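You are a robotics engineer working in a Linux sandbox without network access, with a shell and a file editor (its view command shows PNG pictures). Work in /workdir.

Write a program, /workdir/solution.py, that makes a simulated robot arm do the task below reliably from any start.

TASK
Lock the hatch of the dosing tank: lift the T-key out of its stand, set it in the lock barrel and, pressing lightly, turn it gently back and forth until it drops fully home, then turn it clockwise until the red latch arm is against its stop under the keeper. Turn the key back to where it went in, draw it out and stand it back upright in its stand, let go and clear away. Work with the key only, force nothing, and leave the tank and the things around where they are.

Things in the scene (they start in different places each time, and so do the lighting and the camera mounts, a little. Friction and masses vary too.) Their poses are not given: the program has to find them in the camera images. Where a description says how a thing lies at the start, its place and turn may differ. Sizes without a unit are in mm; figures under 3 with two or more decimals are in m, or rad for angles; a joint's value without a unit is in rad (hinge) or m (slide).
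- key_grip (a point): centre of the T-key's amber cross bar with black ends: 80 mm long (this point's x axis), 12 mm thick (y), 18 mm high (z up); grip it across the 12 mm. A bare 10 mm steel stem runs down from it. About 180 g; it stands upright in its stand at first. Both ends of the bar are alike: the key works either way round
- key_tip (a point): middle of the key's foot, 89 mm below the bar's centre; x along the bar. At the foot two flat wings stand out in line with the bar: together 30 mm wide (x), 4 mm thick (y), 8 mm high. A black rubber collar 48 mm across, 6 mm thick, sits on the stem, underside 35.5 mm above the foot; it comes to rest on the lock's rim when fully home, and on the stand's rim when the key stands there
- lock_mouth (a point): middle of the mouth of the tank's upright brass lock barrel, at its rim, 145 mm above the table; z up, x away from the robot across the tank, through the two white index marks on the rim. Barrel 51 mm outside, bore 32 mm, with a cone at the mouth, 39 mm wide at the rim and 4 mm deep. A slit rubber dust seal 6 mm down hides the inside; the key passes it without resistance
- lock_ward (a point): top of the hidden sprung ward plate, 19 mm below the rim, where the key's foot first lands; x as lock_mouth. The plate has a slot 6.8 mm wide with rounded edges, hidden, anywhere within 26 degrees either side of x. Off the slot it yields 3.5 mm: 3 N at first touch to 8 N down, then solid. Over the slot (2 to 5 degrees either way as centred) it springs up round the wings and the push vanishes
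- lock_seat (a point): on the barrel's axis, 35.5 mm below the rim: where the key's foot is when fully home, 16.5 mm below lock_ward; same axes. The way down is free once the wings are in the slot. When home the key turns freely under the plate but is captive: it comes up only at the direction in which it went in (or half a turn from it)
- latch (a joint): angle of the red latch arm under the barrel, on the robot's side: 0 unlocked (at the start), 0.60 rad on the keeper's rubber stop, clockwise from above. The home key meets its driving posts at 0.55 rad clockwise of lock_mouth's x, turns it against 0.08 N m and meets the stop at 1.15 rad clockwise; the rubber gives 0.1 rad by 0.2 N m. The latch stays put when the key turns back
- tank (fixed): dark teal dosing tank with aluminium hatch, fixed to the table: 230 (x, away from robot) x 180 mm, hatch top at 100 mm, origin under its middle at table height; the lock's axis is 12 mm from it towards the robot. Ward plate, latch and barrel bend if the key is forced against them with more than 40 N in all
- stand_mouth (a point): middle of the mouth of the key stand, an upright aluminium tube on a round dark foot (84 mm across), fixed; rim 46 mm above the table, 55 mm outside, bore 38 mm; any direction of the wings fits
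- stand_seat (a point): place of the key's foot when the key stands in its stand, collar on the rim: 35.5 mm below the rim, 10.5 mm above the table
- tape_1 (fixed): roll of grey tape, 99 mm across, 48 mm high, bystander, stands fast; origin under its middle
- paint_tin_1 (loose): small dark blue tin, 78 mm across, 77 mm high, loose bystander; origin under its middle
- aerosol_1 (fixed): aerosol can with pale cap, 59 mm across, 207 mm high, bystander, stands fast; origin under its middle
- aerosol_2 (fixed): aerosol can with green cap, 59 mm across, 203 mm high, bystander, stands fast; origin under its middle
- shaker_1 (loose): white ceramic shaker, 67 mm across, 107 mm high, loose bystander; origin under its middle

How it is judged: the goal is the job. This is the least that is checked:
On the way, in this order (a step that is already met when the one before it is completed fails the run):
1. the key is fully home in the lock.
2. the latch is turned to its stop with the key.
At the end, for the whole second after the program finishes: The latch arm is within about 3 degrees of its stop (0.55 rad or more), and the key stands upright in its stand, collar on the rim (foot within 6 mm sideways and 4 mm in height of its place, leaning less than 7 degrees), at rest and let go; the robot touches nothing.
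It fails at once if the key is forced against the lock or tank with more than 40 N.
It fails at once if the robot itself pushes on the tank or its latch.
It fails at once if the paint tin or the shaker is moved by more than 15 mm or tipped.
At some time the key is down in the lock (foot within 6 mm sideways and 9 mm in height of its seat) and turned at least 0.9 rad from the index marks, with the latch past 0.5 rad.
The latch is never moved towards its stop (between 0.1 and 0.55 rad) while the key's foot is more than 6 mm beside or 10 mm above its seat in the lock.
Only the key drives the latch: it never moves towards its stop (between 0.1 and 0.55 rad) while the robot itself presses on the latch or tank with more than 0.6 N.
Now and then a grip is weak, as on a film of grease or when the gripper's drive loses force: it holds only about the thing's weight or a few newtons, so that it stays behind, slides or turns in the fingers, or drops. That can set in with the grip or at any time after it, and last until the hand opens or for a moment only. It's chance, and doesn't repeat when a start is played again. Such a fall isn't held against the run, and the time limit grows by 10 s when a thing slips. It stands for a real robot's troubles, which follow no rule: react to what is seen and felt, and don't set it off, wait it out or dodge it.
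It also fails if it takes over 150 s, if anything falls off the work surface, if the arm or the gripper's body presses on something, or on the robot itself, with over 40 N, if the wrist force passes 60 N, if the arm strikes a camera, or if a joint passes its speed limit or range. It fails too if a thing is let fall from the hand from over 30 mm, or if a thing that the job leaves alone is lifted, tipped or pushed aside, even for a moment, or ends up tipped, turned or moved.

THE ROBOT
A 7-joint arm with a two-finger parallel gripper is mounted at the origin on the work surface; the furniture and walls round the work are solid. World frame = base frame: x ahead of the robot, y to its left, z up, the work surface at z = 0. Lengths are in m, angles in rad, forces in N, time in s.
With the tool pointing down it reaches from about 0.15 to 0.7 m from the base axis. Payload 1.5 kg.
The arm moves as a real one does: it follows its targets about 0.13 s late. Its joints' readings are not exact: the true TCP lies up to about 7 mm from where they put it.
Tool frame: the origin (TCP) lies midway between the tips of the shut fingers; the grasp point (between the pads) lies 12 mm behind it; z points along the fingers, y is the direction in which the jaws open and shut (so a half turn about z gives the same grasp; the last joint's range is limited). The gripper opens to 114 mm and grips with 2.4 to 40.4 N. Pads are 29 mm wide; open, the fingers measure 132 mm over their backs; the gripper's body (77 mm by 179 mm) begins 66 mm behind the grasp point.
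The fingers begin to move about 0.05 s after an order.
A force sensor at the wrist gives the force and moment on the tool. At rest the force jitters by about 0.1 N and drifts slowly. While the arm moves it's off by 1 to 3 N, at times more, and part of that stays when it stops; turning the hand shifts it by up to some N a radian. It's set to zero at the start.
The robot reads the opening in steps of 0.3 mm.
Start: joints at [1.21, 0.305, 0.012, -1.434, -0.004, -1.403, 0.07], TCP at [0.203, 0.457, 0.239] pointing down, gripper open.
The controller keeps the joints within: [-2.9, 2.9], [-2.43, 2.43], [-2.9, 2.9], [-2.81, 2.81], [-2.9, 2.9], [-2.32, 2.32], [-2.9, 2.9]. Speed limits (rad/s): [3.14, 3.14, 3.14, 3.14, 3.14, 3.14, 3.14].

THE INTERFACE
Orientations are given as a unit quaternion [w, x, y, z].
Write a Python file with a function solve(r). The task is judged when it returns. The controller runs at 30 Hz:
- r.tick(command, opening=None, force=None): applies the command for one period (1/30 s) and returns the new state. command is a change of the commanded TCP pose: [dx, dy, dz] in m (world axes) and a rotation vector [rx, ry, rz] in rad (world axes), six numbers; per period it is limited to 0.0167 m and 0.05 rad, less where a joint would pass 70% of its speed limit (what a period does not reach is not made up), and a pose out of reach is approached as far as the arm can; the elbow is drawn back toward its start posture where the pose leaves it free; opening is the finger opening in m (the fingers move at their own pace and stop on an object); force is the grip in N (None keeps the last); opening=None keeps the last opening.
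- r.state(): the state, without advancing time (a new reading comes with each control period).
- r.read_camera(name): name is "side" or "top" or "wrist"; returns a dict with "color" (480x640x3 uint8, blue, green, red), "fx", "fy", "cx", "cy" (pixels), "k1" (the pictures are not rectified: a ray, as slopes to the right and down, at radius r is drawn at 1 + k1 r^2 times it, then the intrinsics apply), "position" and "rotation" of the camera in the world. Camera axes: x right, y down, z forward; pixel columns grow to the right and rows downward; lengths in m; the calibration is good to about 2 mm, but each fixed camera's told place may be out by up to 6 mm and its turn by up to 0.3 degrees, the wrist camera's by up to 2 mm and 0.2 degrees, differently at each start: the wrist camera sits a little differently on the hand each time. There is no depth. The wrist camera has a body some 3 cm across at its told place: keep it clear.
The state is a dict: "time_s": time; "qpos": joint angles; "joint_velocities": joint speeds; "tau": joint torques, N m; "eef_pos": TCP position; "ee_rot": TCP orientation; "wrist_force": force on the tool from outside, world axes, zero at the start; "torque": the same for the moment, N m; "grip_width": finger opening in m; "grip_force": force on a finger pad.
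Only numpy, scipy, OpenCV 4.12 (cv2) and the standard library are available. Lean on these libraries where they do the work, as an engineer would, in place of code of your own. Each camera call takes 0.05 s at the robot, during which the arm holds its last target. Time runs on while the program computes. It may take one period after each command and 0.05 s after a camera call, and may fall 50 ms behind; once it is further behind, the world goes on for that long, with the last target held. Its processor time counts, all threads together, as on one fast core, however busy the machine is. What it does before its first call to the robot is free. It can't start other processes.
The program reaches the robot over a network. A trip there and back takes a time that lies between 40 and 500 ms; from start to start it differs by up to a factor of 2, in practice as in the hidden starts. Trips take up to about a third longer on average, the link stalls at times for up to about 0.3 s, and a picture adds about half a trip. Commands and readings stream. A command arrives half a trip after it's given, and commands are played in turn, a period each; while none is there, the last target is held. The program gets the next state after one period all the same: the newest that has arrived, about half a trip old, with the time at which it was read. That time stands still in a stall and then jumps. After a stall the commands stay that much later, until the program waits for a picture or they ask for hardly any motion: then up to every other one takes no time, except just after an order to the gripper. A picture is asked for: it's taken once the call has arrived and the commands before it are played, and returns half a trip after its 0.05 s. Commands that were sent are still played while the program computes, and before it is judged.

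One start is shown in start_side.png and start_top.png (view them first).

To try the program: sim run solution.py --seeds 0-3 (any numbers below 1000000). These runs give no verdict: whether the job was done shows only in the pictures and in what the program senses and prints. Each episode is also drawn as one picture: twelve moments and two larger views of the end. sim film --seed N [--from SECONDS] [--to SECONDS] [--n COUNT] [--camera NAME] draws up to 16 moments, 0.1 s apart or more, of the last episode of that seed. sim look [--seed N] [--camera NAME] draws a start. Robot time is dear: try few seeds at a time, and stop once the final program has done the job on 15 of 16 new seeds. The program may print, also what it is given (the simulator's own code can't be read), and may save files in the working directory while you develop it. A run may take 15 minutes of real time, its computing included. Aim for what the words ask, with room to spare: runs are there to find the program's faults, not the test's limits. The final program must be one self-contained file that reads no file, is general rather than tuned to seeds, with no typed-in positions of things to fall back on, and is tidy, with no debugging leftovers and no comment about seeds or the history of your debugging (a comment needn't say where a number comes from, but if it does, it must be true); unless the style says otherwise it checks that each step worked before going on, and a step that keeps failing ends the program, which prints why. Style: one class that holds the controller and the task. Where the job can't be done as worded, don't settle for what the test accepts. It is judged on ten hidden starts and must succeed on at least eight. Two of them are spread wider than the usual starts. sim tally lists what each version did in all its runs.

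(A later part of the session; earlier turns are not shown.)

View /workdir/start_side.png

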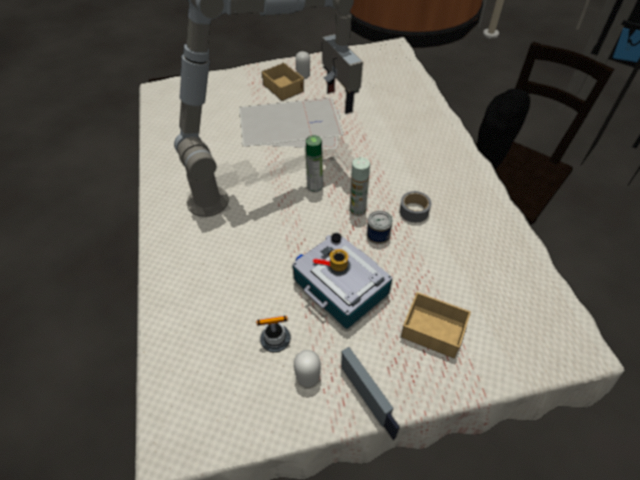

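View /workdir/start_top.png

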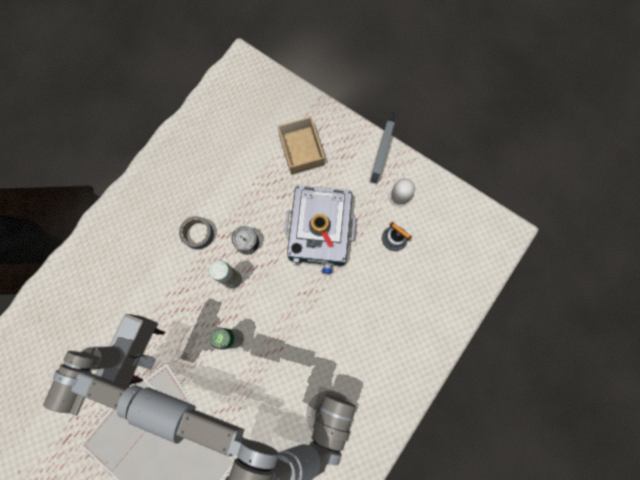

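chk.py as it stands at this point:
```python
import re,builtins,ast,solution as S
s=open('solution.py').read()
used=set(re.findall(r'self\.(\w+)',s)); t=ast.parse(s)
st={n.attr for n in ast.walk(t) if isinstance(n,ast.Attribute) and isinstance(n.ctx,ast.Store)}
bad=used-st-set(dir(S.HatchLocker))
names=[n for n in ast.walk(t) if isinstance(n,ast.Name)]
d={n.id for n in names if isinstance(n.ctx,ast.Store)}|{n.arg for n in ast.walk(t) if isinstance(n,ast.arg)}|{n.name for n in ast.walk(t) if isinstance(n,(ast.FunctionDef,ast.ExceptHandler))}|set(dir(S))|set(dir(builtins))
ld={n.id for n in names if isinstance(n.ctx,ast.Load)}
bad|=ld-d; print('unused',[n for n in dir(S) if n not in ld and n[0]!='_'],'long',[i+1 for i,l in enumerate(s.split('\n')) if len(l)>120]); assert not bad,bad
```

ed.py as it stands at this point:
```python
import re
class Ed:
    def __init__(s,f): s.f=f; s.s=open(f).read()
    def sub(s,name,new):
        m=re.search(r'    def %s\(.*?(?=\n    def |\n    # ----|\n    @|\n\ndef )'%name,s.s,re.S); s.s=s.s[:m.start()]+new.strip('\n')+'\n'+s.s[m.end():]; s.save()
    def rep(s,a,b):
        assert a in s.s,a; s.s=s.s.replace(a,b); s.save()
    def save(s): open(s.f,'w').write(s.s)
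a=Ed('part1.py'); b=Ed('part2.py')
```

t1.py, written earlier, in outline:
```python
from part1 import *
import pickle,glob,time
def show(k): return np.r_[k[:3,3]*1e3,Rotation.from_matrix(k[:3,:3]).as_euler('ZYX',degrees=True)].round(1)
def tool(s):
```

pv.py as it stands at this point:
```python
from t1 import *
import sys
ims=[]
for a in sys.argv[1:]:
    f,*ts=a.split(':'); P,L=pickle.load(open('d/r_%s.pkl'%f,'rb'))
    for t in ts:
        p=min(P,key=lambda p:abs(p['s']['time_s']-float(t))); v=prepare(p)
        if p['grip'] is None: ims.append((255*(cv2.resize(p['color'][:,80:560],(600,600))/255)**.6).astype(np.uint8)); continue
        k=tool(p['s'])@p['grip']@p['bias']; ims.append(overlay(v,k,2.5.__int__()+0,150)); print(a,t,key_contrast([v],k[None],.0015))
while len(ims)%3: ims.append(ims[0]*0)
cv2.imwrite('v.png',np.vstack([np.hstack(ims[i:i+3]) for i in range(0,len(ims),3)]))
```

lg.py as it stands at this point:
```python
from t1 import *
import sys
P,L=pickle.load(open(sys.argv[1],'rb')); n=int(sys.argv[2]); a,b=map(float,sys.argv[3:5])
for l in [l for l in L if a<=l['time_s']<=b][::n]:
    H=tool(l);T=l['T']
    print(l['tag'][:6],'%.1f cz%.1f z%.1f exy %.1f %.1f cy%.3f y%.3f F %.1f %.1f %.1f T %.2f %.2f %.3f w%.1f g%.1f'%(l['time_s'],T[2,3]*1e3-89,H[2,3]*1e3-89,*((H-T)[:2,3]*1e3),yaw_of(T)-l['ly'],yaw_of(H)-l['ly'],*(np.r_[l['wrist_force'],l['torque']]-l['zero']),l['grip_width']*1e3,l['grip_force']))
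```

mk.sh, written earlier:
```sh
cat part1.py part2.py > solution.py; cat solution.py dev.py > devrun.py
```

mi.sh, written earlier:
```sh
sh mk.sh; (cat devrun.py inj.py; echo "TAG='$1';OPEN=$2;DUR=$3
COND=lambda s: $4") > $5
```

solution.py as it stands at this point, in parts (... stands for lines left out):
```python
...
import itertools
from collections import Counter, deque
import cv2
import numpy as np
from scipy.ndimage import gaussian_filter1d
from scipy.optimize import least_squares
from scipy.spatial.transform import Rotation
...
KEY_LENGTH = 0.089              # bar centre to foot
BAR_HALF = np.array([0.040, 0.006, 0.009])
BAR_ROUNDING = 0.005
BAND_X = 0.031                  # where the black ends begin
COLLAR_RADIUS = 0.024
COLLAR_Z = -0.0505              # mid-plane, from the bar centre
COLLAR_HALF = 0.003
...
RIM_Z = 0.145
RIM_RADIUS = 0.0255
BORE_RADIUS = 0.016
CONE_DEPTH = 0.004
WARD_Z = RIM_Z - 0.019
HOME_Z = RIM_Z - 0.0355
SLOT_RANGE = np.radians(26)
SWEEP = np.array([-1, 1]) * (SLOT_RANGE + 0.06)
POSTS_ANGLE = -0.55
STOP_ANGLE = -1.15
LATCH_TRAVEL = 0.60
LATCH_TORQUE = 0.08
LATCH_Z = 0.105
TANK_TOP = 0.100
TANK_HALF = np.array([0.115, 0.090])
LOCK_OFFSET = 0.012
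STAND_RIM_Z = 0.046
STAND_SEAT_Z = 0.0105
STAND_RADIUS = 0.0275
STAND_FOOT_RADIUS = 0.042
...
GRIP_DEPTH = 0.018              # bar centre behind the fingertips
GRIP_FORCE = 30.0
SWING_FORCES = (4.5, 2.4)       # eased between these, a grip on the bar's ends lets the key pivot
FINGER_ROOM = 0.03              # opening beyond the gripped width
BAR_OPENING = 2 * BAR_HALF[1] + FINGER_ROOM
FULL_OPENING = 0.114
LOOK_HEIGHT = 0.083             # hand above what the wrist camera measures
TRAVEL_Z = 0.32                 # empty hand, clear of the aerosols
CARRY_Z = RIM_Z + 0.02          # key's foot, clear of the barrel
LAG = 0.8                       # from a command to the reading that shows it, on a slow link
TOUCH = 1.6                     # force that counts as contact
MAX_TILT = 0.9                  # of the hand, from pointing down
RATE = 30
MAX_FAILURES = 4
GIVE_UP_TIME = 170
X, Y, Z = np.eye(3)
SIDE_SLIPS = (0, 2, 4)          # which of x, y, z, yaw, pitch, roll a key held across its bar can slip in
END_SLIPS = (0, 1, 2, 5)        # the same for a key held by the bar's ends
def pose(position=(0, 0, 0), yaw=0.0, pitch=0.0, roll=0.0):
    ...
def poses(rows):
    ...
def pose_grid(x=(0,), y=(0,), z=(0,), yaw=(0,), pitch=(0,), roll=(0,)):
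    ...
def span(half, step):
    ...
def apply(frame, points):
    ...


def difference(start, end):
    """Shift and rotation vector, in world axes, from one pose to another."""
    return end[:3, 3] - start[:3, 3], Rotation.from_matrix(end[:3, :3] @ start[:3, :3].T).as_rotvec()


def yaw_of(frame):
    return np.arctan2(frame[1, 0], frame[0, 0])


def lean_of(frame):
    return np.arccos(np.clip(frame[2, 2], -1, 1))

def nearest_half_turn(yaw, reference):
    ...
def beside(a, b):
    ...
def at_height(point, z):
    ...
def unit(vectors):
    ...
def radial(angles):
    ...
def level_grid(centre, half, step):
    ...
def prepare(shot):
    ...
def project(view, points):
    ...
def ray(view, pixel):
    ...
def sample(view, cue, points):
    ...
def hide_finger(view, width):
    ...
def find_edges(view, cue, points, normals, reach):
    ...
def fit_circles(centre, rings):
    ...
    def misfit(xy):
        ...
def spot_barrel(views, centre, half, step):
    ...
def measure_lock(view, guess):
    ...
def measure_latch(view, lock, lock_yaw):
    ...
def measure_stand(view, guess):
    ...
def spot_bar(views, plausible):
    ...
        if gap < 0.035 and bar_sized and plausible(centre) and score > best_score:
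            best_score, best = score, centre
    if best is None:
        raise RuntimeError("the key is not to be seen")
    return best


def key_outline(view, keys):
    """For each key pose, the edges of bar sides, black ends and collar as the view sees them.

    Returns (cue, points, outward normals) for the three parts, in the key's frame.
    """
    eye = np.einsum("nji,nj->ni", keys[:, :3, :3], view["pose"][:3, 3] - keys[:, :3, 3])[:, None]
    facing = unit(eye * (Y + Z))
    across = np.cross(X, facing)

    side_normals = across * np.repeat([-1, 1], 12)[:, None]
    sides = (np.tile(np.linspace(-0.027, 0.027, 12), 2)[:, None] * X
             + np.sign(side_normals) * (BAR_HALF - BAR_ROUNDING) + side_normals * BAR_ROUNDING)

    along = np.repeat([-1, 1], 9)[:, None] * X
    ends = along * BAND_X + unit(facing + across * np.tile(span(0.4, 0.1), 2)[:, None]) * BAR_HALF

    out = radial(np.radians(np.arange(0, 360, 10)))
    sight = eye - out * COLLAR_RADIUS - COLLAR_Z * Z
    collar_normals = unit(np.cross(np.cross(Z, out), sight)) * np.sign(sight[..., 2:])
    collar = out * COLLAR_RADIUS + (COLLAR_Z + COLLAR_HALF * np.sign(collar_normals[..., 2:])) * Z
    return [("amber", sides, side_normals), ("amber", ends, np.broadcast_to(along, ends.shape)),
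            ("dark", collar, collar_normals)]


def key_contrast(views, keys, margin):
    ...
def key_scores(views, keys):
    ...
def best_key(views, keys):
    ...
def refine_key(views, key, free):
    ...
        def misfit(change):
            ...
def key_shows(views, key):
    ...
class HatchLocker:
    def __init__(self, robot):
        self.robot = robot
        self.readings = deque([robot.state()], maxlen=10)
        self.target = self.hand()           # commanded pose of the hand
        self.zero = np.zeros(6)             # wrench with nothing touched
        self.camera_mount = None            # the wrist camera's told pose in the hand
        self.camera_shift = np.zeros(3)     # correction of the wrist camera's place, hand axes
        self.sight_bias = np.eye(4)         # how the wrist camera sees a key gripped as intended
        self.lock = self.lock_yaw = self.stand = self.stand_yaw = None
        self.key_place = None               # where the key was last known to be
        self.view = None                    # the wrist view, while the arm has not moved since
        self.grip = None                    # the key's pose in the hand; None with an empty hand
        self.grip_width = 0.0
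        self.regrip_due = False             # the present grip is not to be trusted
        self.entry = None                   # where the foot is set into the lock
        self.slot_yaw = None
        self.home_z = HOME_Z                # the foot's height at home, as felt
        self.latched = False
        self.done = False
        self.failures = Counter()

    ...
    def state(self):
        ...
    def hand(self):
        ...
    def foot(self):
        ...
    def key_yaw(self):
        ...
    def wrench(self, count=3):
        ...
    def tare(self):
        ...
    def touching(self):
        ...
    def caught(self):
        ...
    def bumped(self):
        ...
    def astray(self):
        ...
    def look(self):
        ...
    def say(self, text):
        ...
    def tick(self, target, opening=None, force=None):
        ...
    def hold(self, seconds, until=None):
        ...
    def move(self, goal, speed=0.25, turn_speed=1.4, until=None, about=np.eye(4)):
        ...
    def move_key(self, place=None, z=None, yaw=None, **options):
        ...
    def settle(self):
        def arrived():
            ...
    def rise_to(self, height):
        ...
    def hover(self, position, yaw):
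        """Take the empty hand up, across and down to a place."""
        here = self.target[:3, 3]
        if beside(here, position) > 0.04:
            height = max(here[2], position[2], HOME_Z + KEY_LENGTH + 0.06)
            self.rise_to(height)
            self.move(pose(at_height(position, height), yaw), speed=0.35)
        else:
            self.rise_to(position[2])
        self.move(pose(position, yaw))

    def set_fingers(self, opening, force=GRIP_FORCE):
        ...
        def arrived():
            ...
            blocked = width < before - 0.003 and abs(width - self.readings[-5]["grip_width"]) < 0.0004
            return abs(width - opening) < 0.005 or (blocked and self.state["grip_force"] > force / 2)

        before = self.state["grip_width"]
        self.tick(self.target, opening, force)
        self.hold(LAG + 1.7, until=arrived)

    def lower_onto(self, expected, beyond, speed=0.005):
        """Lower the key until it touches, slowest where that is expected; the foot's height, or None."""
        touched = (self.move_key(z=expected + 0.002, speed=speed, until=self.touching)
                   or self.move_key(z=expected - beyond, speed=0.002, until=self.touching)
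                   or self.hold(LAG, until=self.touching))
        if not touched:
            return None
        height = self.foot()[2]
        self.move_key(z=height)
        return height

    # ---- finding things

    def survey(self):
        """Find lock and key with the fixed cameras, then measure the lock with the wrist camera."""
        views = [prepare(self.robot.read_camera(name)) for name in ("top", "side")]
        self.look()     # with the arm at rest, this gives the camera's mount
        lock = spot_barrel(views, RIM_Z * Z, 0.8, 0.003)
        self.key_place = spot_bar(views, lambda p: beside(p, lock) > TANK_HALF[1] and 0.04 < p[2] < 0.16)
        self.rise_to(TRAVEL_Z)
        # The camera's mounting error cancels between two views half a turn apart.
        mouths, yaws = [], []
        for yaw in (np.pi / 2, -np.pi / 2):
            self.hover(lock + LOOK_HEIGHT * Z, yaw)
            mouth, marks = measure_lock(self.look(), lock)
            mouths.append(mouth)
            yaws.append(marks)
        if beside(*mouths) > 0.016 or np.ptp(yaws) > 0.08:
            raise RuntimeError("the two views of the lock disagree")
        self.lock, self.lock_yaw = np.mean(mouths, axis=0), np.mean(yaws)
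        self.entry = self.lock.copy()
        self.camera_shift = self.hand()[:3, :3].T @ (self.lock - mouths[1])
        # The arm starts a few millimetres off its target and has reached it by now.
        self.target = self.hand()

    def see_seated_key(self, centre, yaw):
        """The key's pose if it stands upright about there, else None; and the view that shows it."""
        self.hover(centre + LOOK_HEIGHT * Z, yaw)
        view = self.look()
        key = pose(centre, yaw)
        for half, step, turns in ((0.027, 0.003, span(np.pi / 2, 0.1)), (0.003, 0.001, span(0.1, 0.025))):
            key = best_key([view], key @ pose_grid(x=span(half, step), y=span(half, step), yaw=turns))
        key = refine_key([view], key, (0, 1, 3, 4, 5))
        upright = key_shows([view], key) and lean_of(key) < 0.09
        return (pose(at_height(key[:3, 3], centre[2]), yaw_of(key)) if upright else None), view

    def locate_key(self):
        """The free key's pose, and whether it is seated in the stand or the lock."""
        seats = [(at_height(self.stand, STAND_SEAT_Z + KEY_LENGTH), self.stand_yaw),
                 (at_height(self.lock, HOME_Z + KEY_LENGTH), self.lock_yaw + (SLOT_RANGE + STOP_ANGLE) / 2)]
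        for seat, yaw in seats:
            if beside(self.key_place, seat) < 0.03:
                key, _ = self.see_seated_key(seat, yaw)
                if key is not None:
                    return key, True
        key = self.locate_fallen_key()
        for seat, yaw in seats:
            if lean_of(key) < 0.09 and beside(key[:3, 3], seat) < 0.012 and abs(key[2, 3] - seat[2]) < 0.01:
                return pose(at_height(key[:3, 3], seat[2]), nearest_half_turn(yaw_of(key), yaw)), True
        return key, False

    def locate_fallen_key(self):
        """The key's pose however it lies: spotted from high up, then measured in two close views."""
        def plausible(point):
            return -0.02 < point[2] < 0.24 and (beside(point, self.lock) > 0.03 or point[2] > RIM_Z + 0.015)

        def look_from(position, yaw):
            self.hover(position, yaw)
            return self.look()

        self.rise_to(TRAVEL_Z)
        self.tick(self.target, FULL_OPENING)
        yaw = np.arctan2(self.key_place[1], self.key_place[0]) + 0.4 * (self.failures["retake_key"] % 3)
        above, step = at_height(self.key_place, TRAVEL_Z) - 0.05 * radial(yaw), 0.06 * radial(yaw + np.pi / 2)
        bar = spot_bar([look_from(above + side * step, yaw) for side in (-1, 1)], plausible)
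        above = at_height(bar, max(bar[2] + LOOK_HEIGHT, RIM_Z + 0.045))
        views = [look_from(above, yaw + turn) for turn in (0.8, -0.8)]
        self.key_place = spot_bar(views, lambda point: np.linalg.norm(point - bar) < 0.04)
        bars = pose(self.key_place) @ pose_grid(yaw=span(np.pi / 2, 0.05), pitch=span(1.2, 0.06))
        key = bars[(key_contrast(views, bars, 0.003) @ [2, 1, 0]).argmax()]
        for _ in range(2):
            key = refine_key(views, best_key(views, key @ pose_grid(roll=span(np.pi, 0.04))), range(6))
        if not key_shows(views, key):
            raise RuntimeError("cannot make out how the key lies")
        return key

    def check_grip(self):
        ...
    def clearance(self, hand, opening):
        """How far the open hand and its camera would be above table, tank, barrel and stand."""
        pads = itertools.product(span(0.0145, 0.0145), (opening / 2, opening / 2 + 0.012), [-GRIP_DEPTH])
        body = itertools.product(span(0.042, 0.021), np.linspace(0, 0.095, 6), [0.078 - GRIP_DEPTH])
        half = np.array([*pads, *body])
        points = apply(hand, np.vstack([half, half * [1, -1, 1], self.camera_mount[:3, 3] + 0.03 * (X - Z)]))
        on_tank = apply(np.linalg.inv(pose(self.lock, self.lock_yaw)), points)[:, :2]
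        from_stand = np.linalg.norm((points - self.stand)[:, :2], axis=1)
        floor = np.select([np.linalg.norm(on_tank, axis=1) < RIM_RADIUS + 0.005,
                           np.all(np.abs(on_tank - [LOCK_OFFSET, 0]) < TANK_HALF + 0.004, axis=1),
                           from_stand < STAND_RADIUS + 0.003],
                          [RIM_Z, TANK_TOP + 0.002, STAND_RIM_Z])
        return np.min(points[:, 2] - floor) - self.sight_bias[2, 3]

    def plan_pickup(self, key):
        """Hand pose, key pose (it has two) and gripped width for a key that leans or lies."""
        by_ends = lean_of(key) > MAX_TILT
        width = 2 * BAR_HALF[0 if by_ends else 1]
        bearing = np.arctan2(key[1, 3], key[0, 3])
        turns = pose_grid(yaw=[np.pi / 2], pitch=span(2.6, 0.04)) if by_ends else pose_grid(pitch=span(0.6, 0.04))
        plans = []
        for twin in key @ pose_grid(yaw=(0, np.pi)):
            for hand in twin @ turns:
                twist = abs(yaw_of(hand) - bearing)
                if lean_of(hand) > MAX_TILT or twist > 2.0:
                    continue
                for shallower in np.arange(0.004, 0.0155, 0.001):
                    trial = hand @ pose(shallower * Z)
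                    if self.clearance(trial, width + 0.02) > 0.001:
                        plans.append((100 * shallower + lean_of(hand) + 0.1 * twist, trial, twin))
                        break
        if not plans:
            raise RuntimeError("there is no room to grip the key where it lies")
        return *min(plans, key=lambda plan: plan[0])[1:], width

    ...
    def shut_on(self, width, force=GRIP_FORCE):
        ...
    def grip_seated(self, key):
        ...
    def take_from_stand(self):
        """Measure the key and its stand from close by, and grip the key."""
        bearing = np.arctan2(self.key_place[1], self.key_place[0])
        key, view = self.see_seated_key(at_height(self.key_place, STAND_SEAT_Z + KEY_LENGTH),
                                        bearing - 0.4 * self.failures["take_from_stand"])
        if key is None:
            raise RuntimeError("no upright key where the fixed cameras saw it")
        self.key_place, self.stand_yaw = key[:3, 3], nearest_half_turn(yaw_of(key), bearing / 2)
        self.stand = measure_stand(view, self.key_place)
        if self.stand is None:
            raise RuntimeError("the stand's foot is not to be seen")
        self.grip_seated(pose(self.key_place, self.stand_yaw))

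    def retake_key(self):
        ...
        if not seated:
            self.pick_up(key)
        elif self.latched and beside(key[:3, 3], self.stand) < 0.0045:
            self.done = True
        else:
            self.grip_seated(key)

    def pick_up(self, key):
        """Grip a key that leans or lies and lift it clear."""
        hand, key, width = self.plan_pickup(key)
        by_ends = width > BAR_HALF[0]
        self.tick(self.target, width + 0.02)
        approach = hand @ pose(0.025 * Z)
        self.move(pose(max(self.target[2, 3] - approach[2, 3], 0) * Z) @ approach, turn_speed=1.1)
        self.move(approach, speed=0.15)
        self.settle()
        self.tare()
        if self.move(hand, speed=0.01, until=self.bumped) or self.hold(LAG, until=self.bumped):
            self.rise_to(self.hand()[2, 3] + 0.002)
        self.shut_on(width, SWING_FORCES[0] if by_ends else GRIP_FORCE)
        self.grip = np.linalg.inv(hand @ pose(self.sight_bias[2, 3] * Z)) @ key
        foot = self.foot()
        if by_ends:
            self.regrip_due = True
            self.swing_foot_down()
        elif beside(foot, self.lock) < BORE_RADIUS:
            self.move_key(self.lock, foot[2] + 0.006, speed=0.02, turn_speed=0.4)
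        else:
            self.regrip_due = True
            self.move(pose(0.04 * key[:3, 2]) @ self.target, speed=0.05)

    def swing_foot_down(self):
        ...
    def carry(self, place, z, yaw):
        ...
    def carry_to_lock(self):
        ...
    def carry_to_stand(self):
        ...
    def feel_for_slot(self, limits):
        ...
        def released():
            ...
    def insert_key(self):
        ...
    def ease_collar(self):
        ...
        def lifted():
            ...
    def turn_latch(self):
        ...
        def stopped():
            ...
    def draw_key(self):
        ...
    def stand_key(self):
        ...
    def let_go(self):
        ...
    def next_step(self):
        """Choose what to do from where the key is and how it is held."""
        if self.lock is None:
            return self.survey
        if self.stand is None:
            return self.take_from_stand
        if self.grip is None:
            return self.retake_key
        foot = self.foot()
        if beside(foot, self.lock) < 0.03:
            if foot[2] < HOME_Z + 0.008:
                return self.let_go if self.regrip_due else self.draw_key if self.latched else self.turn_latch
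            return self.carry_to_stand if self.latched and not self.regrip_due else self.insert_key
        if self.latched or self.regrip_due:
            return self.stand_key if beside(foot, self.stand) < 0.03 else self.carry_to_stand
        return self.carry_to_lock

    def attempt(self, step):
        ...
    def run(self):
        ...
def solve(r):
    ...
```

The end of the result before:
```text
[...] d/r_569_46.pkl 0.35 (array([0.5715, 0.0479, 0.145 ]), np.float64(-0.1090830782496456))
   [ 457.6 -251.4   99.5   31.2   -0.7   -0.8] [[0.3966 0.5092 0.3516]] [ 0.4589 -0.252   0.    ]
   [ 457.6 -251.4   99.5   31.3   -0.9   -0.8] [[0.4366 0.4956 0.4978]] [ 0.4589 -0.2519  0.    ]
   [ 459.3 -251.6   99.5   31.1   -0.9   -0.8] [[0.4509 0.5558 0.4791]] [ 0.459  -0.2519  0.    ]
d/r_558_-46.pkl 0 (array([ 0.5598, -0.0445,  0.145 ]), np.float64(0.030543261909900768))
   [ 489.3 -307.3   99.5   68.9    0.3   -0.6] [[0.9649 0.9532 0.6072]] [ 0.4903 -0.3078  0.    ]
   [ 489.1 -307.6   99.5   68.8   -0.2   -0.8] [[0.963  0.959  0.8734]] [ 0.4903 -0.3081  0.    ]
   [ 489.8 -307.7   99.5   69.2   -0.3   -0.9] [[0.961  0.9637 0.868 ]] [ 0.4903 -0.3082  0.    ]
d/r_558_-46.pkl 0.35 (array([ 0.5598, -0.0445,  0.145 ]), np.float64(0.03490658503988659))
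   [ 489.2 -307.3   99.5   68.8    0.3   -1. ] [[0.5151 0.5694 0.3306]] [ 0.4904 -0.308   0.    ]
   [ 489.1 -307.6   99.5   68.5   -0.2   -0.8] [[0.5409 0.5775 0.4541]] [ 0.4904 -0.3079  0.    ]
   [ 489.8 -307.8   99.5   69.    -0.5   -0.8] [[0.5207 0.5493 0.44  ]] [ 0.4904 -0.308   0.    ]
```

```bash
cd /workdir; python3 - <<'E' && sh mk.sh && python3 chk.py && python3 - <<'E2'
from ed import *
a.rep('''def key_outline(''','''def spot_clear_table(views, near):
    """A place within easy reach, close to a point, around which the views show only bare table."""
    step = 0.005
    places = level_grid(at_height(near, 0), 0.45, step)
    disc = np.uint8(np.linalg.norm(level_grid(0, 0.12, step), axis=2) < 0.12)
    clutter = sum(cv2.dilate(cv2.blur(sample(view, "dark", places), (3, 3)), disc) for view in views)
    reach = np.linalg.norm(places, axis=2)
    cost = clutter + 0.5 * np.linalg.norm(places - near, axis=2) + 10 * ((reach < 0.28) | (reach > 0.6))
    return places.reshape(-1, 3)[cost.argmin()]


def key_outline(''')
b.rep("        self.key_place = None  ","        self.overview = None                # the fixed cameras' views at the start\n        self.key_place = None  ")
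b.rep('views = [prepare(self.robot.read_camera(name)) for','self.overview = [prepare(self.robot.read_camera(name)) for')
b.rep("spot_barrel(views, RIM_Z","spot_barrel(self.overview, RIM_Z"); b.rep("spot_bar(views, lambda p: beside","spot_bar(self.overview, lambda p: beside")
b.rep("key = self.locate_fallen_key()","key = self.measure_fallen_key(self.spot_fallen_key())")
b.sub('locate_fallen_key','''
    def spot_fallen_key(self):
        """Roughly where the bar is, from two views high above the place where the key was lost."""
        def plausible(point):
            return -0.02 < point[2] < 0.24 and (beside(point, self.lock) > 0.03 or point[2] > RIM_Z + 0.015)

        self.rise_to(TRAVEL_Z)
        self.tick(self.target, FULL_OPENING)
        yaw = bearing_of(self.key_place) + 0.4 * (self.failures["retake_key"] % 3)
        above, step = at_height(self.key_place, TRAVEL_Z) - 0.05 * radial(yaw), 0.06 * radial(yaw + np.pi / 2)
        return spot_bar([self.look_from(above + side * step, yaw) for side in (-1, 1)], plausible)

    def measure_fallen_key(self, bar):
        """The key's pose however it lies, from two close views."""
        above = at_height(bar, max(bar[2] + LOOK_HEIGHT, RIM_Z + 0.045))
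        views = [self.look_from(above, bearing_of(bar) + turn) for turn in (0.7, -0.7)]
        self.key_place = spot_bar(views, lambda point: np.linalg.norm(point - bar) < 0.05)
        bars = pose(self.key_place) @ pose_grid(yaw=span(np.pi / 2, 0.05), pitch=span(1.2, 0.06))
        key = bars[(key_contrast(views, bars, 0.003) @ [2, 1, 0]).argmax()]
        for _ in range(2):
            key = refine_key(views, best_key(views, key @ pose_grid(roll=span(np.pi, 0.04))), range(6))
        if not key_shows(views, key):
            raise RuntimeError("cannot make out how the key lies")
        return key
''')
b.rep('''    def survey(self):''','''    def look_from(self, position, yaw):
        self.hover(position, yaw)
        return self.look()

    def survey(self):''')
b.rep('''            self.hover(lock + LOOK_HEIGHT * Z, yaw)
            mouth, marks = measure_lock(self.look(), lock)''','''            mouth, marks = measure_lock(self.look_from(lock + LOOK_HEIGHT * Z, yaw), lock)''')
b.rep('''        self.hover(centre + LOOK_HEIGHT * Z, yaw)
        view = self.look()''','''        view = self.look_from(centre + LOOK_HEIGHT * Z, yaw)''')
b.rep("np.arctan2(self.key_place[1], self.key_place[0])","bearing_of(self.key_place)")
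b.rep("        bearing = np.arctan2(key[1, 3], key[0, 3])\n",""); b.rep("yaw_of(hand) - bearing)","yaw_of(hand) - bearing_of(key[:3, 3]))")
a.rep('''def yaw_of(frame):
    return np.arctan2(frame[1, 0], frame[0, 0])''','''def bearing_of(vector):
    return np.arctan2(vector[1], vector[0])


def yaw_of(frame):
    return bearing_of(frame[:3, 0])''')
b.rep('''        from_stand = np.linalg.norm((points - self.stand)[:, :2], axis=1)
        floor = np.select([np.linalg.norm(on_tank, axis=1) < RIM_RADIUS + 0.005,
                           np.all(np.abs(on_tank - [LOCK_OFFSET, 0]) < TANK_HALF + 0.004, axis=1),
                           from_stand < STAND_RADIUS + 0.003],
                          [RIM_Z, TANK_TOP + 0.002, STAND_RIM_Z])
''','''        from_tank = np.max(np.abs(on_tank - [LOCK_OFFSET, 0]) - TANK_HALF, axis=1)
        from_stand = np.linalg.norm((points - self.stand)[:, :2], axis=1)
        levels = [(np.linalg.norm(on_tank, axis=1) < RIM_RADIUS + 0.005, RIM_Z),
                  (from_tank < 0.004, TANK_TOP + 0.006),
                  (from_stand < STAND_RADIUS + 0.003, STAND_RIM_Z),
                  (from_tank < 0.03, 0.08),                 # handles and fittings
                  (from_stand < STAND_FOOT_RADIUS + 0.003, 0.01)]
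        floor = np.select(*zip(*levels))
''')
b.rep('''        if not plans:
            raise RuntimeError("there is no room to grip the key where it lies")
        return *min(plans, key=lambda plan: plan[0])[1:], width''','''        return (*min(plans, key=lambda plan: plan[0])[1:], width) if plans else None''')
b.rep("for a key that leans or lies.","for a fallen key; None if there is no room.")
b.rep('''        hand, key, width = self.plan_pickup(key)
        by_ends = width > BAR_HALF[0]
        self.tick(self.target, width + 0.02)
        approach = hand @ pose(0.025 * Z)
        self.move(pose(max(self.target[2, 3] - approach[2, 3], 0) * Z) @ approach, turn_speed=1.1)
        self.move(approach, speed=0.15)
        self.settle()
        self.tare()
        if self.move(hand, speed=0.01, until=self.bumped) or self.hold(LAG, until=self.bumped):
            self.rise_to(self.hand()[2, 3] + 0.002)
''','''        plan = self.plan_pickup(key) or self.plan_pickup(self.lay_in_the_open(key))
        if plan is None:
            raise RuntimeError("there is no room to grip the key's bar")
        hand, key, width = plan
        by_ends = width > BAR_HALF[0]
        self.tick(self.target, width + 0.02)
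        self.feel_way_to(hand, 0.018)
''')
b.rep('''    def pick_up(self''','''    def lay_in_the_open(self, key):
        """Pinch a lying key by the top of its collar and move it to bare table; its pose there."""
        collar = apply(key, COLLAR_Z * Z)[0]
        top = collar + 0.017 * unit(Z - key[2, 2] * key[:3, 2])
        pinch = pose(top + (GRIP_DEPTH - 0.005) * Z,
                     nearest_half_turn(bearing_of(key[:3, 2]) + np.pi / 2, bearing_of(collar)))
        if lean_of(key) < MAX_TILT or self.clearance(pinch, 0.024) < -0.002:
            raise RuntimeError("there is no room to grip the key where it lies")
        self.tick(self.target, 0.024)
        self.feel_way_to(pinch, 0.014)
        self.shut_on(2 * COLLAR_HALF[2])
        spot = spot_clear_table(self.overview, collar)
        drop = COLLAR_HALF[0] + self.sight_bias[2, 3] - collar[2]
        self.rise_to(RIM_Z + 0.11)
        self.feel_way_to(pose(at_height(spot - key[:3, 3], drop)) @ pinch, 0.004)
        self.let_go()
        self.key_place = spot
        self.rise_to(RIM_Z + 0.045)
        self.tick(self.target, FULL_OPENING)
        return self.measure_fallen_key(spot)

    def pick_up(self''')
b.rep('''    def lower_onto(''','''    def feel_way_to(self, hand, stretch):
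        """Come down to a pose from above, the last stretch slowly, and stop short if anything is touched."""
        approach = hand @ pose(stretch * Z)
        self.move(pose(max(self.target[2, 3] - approach[2, 3], 0) * Z) @ approach, turn_speed=1.1)
        self.move(approach, speed=0.2)
        self.settle()
        self.tare()
        if self.move(hand, speed=0.01, until=self.bumped) or self.hold(LAG, until=self.bumped):
            self.rise_to(self.hand()[2, 3] + 0.002)

    def lower_onto(''')
b.rep("if beside(here, position) > 0.04:","if beside(here, position) > 0.06:")
b.rep('''        if self.latched or self.regrip_due:
            return self.stand_key if beside(foot, self.stand) < 0.03 else self.carry_to_stand
        return self.carry_to_lock''','''        if beside(foot, self.stand) < 0.03 and (self.latched or self.regrip_due):
            return self.stand_key if foot[2] < STAND_RIM_Z + 0.03 else self.carry_to_stand
        return self.carry_to_stand if self.latched else self.carry_to_lock''')
b.rep("            return self.carry_to_stand if self.latched and not self.regrip_due else self.insert_key","            return self.carry_to_stand if self.latched and not self.regrip_due else self.insert_key")
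E
from t1 import *
ims=[]
for f in sorted(glob.glob('d/p0*'))[:24]:
    P=pickle.load(open(f,'rb')); V=[prepare(P[k]) for k in('top','side')]; lock=spot_barrel(V,RIM_Z*Z,.8,.003)
    near=at_height(lock+[.03,-.14,0],.02); p=spot_clear_table(V,near)
    G=level_grid(np.array([.4,-.2,0]),.4,.0033); im=sample(V[0],'color',G)
    cv2.circle(im,((p-G[0,0])[:2]/.0033).astype(int),32,(0,255,0),1); cv2.circle(im,((near-G[0,0])[:2]/.0033).astype(int),3,(0,0,255),-1); ims.append(im[::-1])
cv2.imwrite('v.png',np.vstack([np.hstack(ims[i:i+8]) for i in range(0,24,8)]))
E2
```

View /workdir/v.png

```text
unused ['solve'] long []
```

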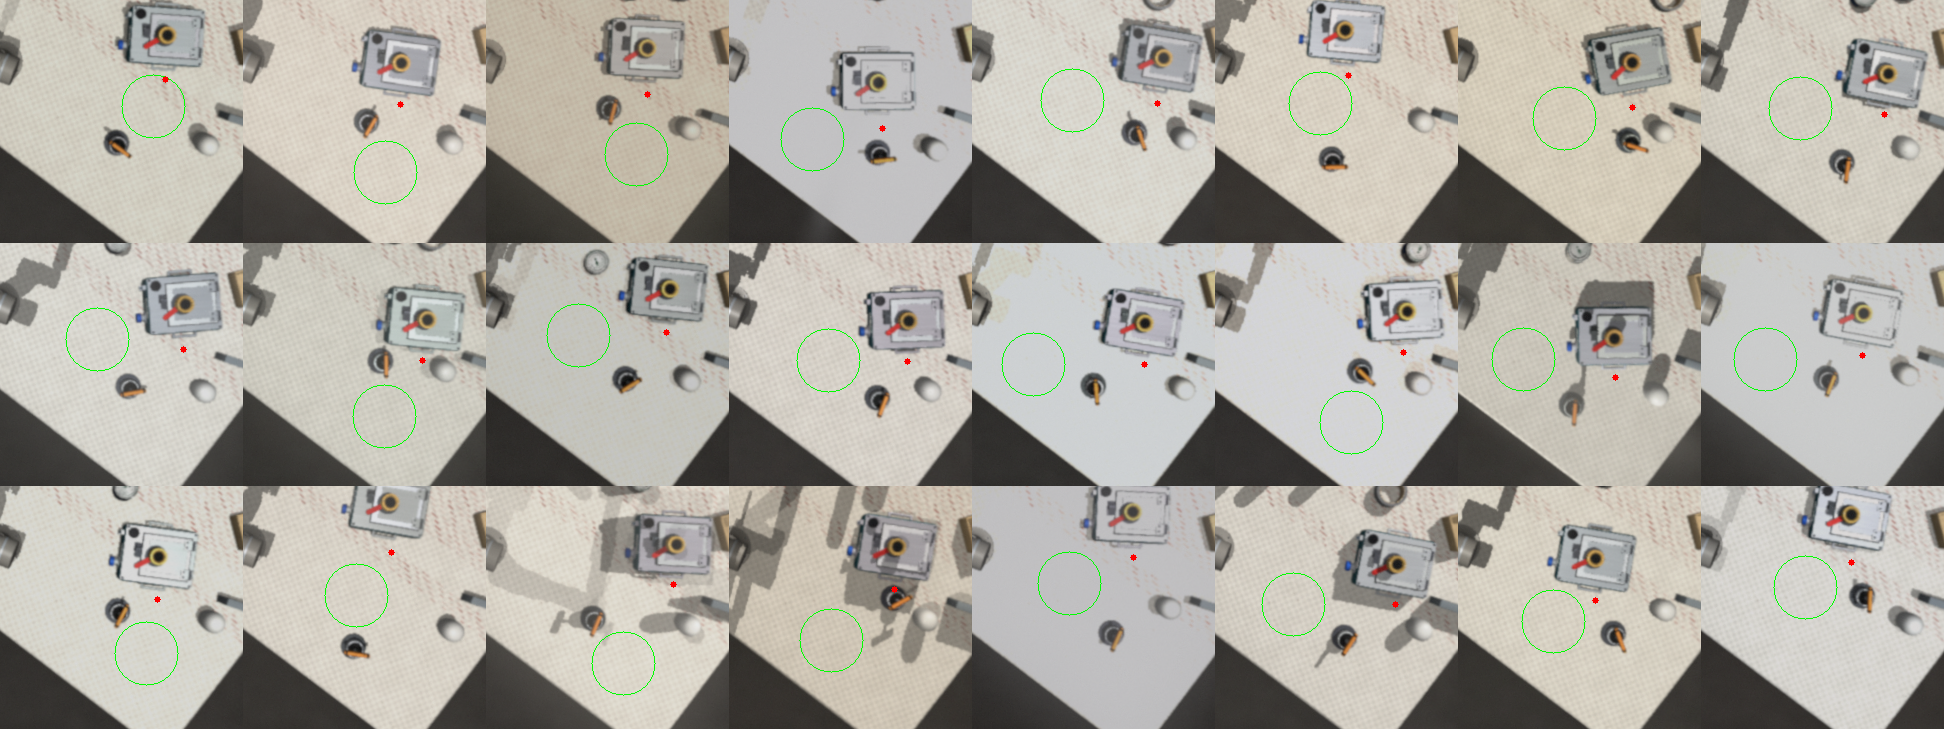

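```bash
cd /workdir; sh mi.sh carry_to_lock .016 9 's.target[2,3]>.22' i2.py; sim run i2.py --seeds 10 | grep -v -e drawn -e 'grip force'
sh mi.sh carry_to_stand .016 9 'beside(s.target[:3,3],s.lock)>.03' i3.py; sim run i3.py --seeds 11 | grep -v -e drawn -e 'grip force'
```

```text
seed 10: ran (56.36 s, 1.19 s of it while the program computed)
  peaks (forces smoothed over 0.04 s; joint_speed as a share of its limit): {'wrist_N': 6.3, 'joint_speed': 0.57}
  printed:
     24.8 s  DEV inject
     25.2 s  carry_to_lock: the key is twisting the fingers apart
     25.6 s  check_grip: the key has slipped out of the fingers
     40.6 s  DEV key [ 534.8 -243.1   10.1   74.7    0.4  142.6] off stand 129.7
     54.6 s  the key has moved in the fingers by 4.5 mm and 2.2 degrees
     54.6 s  carry_to_lock: the key sits too askew in the fingers to be held upright
     54.6 s  carry_to_lock: the key sits too askew in the fingers to be held upright
     54.6 s  carry_to_lock: the key sits too askew in the fingers to be held upright
     54.6 s  giving up: that step keeps failing
    d/r_495_-7.pkl yaw -0.15 stand [ 0.4105 -0.2059  0.    ] shift [ 1.9032 -2.7932 -0.0271] bias [ 0.1 -0.1  1.   0.4 -0.7 -0. ]
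    survey@0 take_from_stand@12 carry_to_lock@24 retake_key@26 carry_to_lock@55 carry_to_lock@55 carry_to_lock@55
1 run
seed 11: ran (133.49 s, 1.76 s of it while the program computed)
  peaks (forces smoothed over 0.04 s; joint_speed as a share of its limit): {'wrist_N': 6.21, 'joint_speed': 0.61}
  printed:
     46.0 s  key home, slot at -2 degrees
     57.4 s  latch on its stop: seen at 0.60 rad, key turned 1.17 rad
     67.5 s  DEV inject
     68.1 s  carry_to_stand: the key is twisting the fingers apart
     68.5 s  check_grip: the key has slipped out of the fingers
     80.4 s  DEV key [ 441.  -163.6   10.3    9.6   -0.9 -105.2] off stand 138.4
    113.7 s  the key has moved in the fingers by 12.1 mm and 121.7 degrees
    130.5 s  DEV key [ 436.4 -300.6   99.5  -32.9    0.     0. ] off stand 1.5
    131.7 s  the hatch is locked and the key is back in its stand
    d/r_571_-50.pkl yaw -0.20 stand [ 0.4361 -0.302   0.    ] shift [ 2.6226 -0.5218 -0.0275] bias [ 0.3  0.2  2.  -0.1 -0.4  0. ]
    survey@0 take_from_stand@13 carry_to_lock@25 insert_key@30 turn_latch@47 draw_key@57 carry_to_stand@67 retake_key@68 carry_to_stand@114 stand_key@119 retake_key@128
1 run
```

```bash
cd /workdir; python3 pv.py 495_-7:38:40.5:54.6 571_-50:80:113.7:130; python3 lg.py d/r_495_-7.pkl 12 43 55
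```

View /workdir/v.png

```text
495_-7:38:40.5:54.6 54.6 [[0.4802 0.9773 0.1854]]
571_-50:80:113.7:130 113.7 [[ 0.4778  0.3584 -0.0022]]
retake 43.0 cz-5.5 z79.8 exy -0.3 -0.4 cy-0.119 y-0.116 F -0.2 -0.1 0.3 T -0.03 0.02 0.004 w100.0 g0.0
retake 43.4 cz-48.8 z13.3 exy -0.4 -0.3 cy-0.119 y-0.116 F -0.4 -0.1 -0.4 T -0.03 -0.00 -0.002 w100.0 g0.0
retake 43.8 cz-49.9 z-39.4 exy -0.6 -0.1 cy-0.119 y-0.117 F -0.4 -0.3 -0.3 T -0.02 0.00 0.003 w100.0 g0.0
retake 44.2 cz-49.9 z-50.3 exy -0.6 -0.1 cy-0.119 y-0.119 F -0.1 -0.1 -0.1 T -0.03 0.01 0.002 w100.0 g0.0
retake 44.6 cz-51.3 z-50.7 exy -0.9 0.1 cy-0.119 y-0.119 F 0.0 -0.2 0.0 T 0.00 -0.01 -0.013 w100.0 g0.0
retake 45.0 cz-55.3 z-51.2 exy -1.0 0.1 cy-0.119 y-0.119 F -0.0 -0.1 -0.2 T -0.00 -0.00 0.002 w100.0 g0.0
retake 45.4 cz-59.3 z-54.4 exy -0.0 -0.2 cy-0.119 y-0.119 F 0.3 -0.0 0.3 T 0.01 0.01 0.003 w100.0 g0.0
retake 45.8 cz-63.3 z-58.8 exy -0.6 -0.0 cy-0.119 y-0.119 F -0.1 0.1 0.1 T 0.01 0.01 0.007 w100.0 g0.0
retake 46.2 cz-67.3 z-62.9 exy -0.7 0.0 cy-0.119 y-0.119 F -0.0 -0.1 -0.1 T -0.01 -0.00 0.001 w100.0 g0.0
retake 46.6 cz-67.9 z-66.3 exy -0.7 -0.0 cy-0.119 y-0.118 F 0.1 0.1 2.5 T 0.13 -0.01 -0.001 w100.0 g1.2
retake 47.0 cz-64.4 z-66.5 exy -0.7 -0.0 cy-0.119 y-0.119 F -0.2 0.3 6.6 T 0.37 -0.05 0.031 w100.0 g3.3
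retake 47.4 cz-64.4 z-66.5 exy -0.7 0.0 cy-0.119 y-0.119 F -0.2 -0.1 6.3 T 0.32 -0.09 0.008 w100.0 g3.1
retake 47.8 cz-64.4 z-66.5 exy -0.7 0.0 cy-0.119 y-0.119 F -0.0 -0.0 6.2 T 0.30 -0.10 0.020 w100.0 g3.0
retake 48.2 cz-64.4 z-66.5 exy -0.7 0.0 cy-0.119 y-0.119 F 0.2 0.1 5.8 T 0.29 -0.12 -0.016 w100.0 g2.9
retake 48.6 cz-64.4 z-66.5 exy -0.8 0.0 cy-0.119 y-0.120 F 0.4 0.2 5.7 T 0.26 -0.14 -0.026 w100.0 g2.8
retake 49.0 cz-64.4 z-66.6 exy 0.2 3.2 cy-0.119 y-0.117 F 1.3 2.1 4.8 T 0.60 -0.25 -0.023 w93.1 g2.6
retake 49.4 cz-61.2 z-66.6 exy 0.1 3.9 cy-0.119 y-0.119 F 1.0 3.1 3.6 T 0.80 -0.34 -0.006 w80.4 g5.0
retake 49.8 cz-48.6 z-66.0 exy -2.3 -1.0 cy-0.119 y-0.119 F 1.0 0.7 -1.1 T 0.09 -0.15 -0.028 w80.4 g4.4
retake 50.2 cz-35.9 z-52.6 exy -3.2 -4.2 cy-0.119 y-0.119 F -0.6 0.3 -1.4 T -0.02 0.00 0.009 w80.4 g4.0
retake 50.6 cz-23.2 z-39.4 exy -0.5 0.2 cy-0.120 y-0.118 F -0.7 0.3 -1.5 T -0.01 -0.06 0.006 w80.0 g3.7
retake 51.0 cz-10.6 z-25.5 exy 0.3 0.9 cy-0.120 y-0.117 F -0.3 -0.3 -1.7 T -0.03 -0.08 -0.005 w80.0 g3.3
retake 51.4 cz2.1 z-14.7 exy -0.2 0.5 cy-0.121 y-0.119 F 0.3 0.0 -1.4 T -0.06 -0.15 -0.005 w80.0 g3.0
retake 51.8 cz14.8 z-1.9 exy 0.0 0.3 cy-0.122 y-0.119 F -0.3 0.3 -1.1 T -0.06 -0.22 -0.004 w80.0 g2.6
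retake 52.2 cz27.5 z10.3 exy 0.4 0.3 cy-0.123 y-0.120 F -0.2 0.0 -1.5 T -0.09 -0.35 -0.002 w80.0 g2.4
retake 52.6 cz29.6 z23.0 exy 0.7 -0.0 cy-0.123 y-0.121 F -0.1 0.3 -1.5 T -0.14 -0.47 -0.016 w80.0 g2.4
retake 53.0 cz80.0 z28.8 exy -0.4 -0.4 cy-0.123 y-0.123 F 0.2 0.1 -1.9 T -0.13 -0.50 0.002 w79.7 g30.0
retake 53.4 cz154.3 z59.3 exy -1.1 -0.4 cy-0.123 y-0.124 F -0.4 0.1 -2.4 T -0.16 -0.56 -0.011 w79.7 g30.0
retake 53.8 cz165.0 z138.1 exy -0.6 -0.9 cy-0.123 y-0.125 F 0.2 0.6 -0.9 T -0.14 -0.48 0.007 w79.7 g30.0
```

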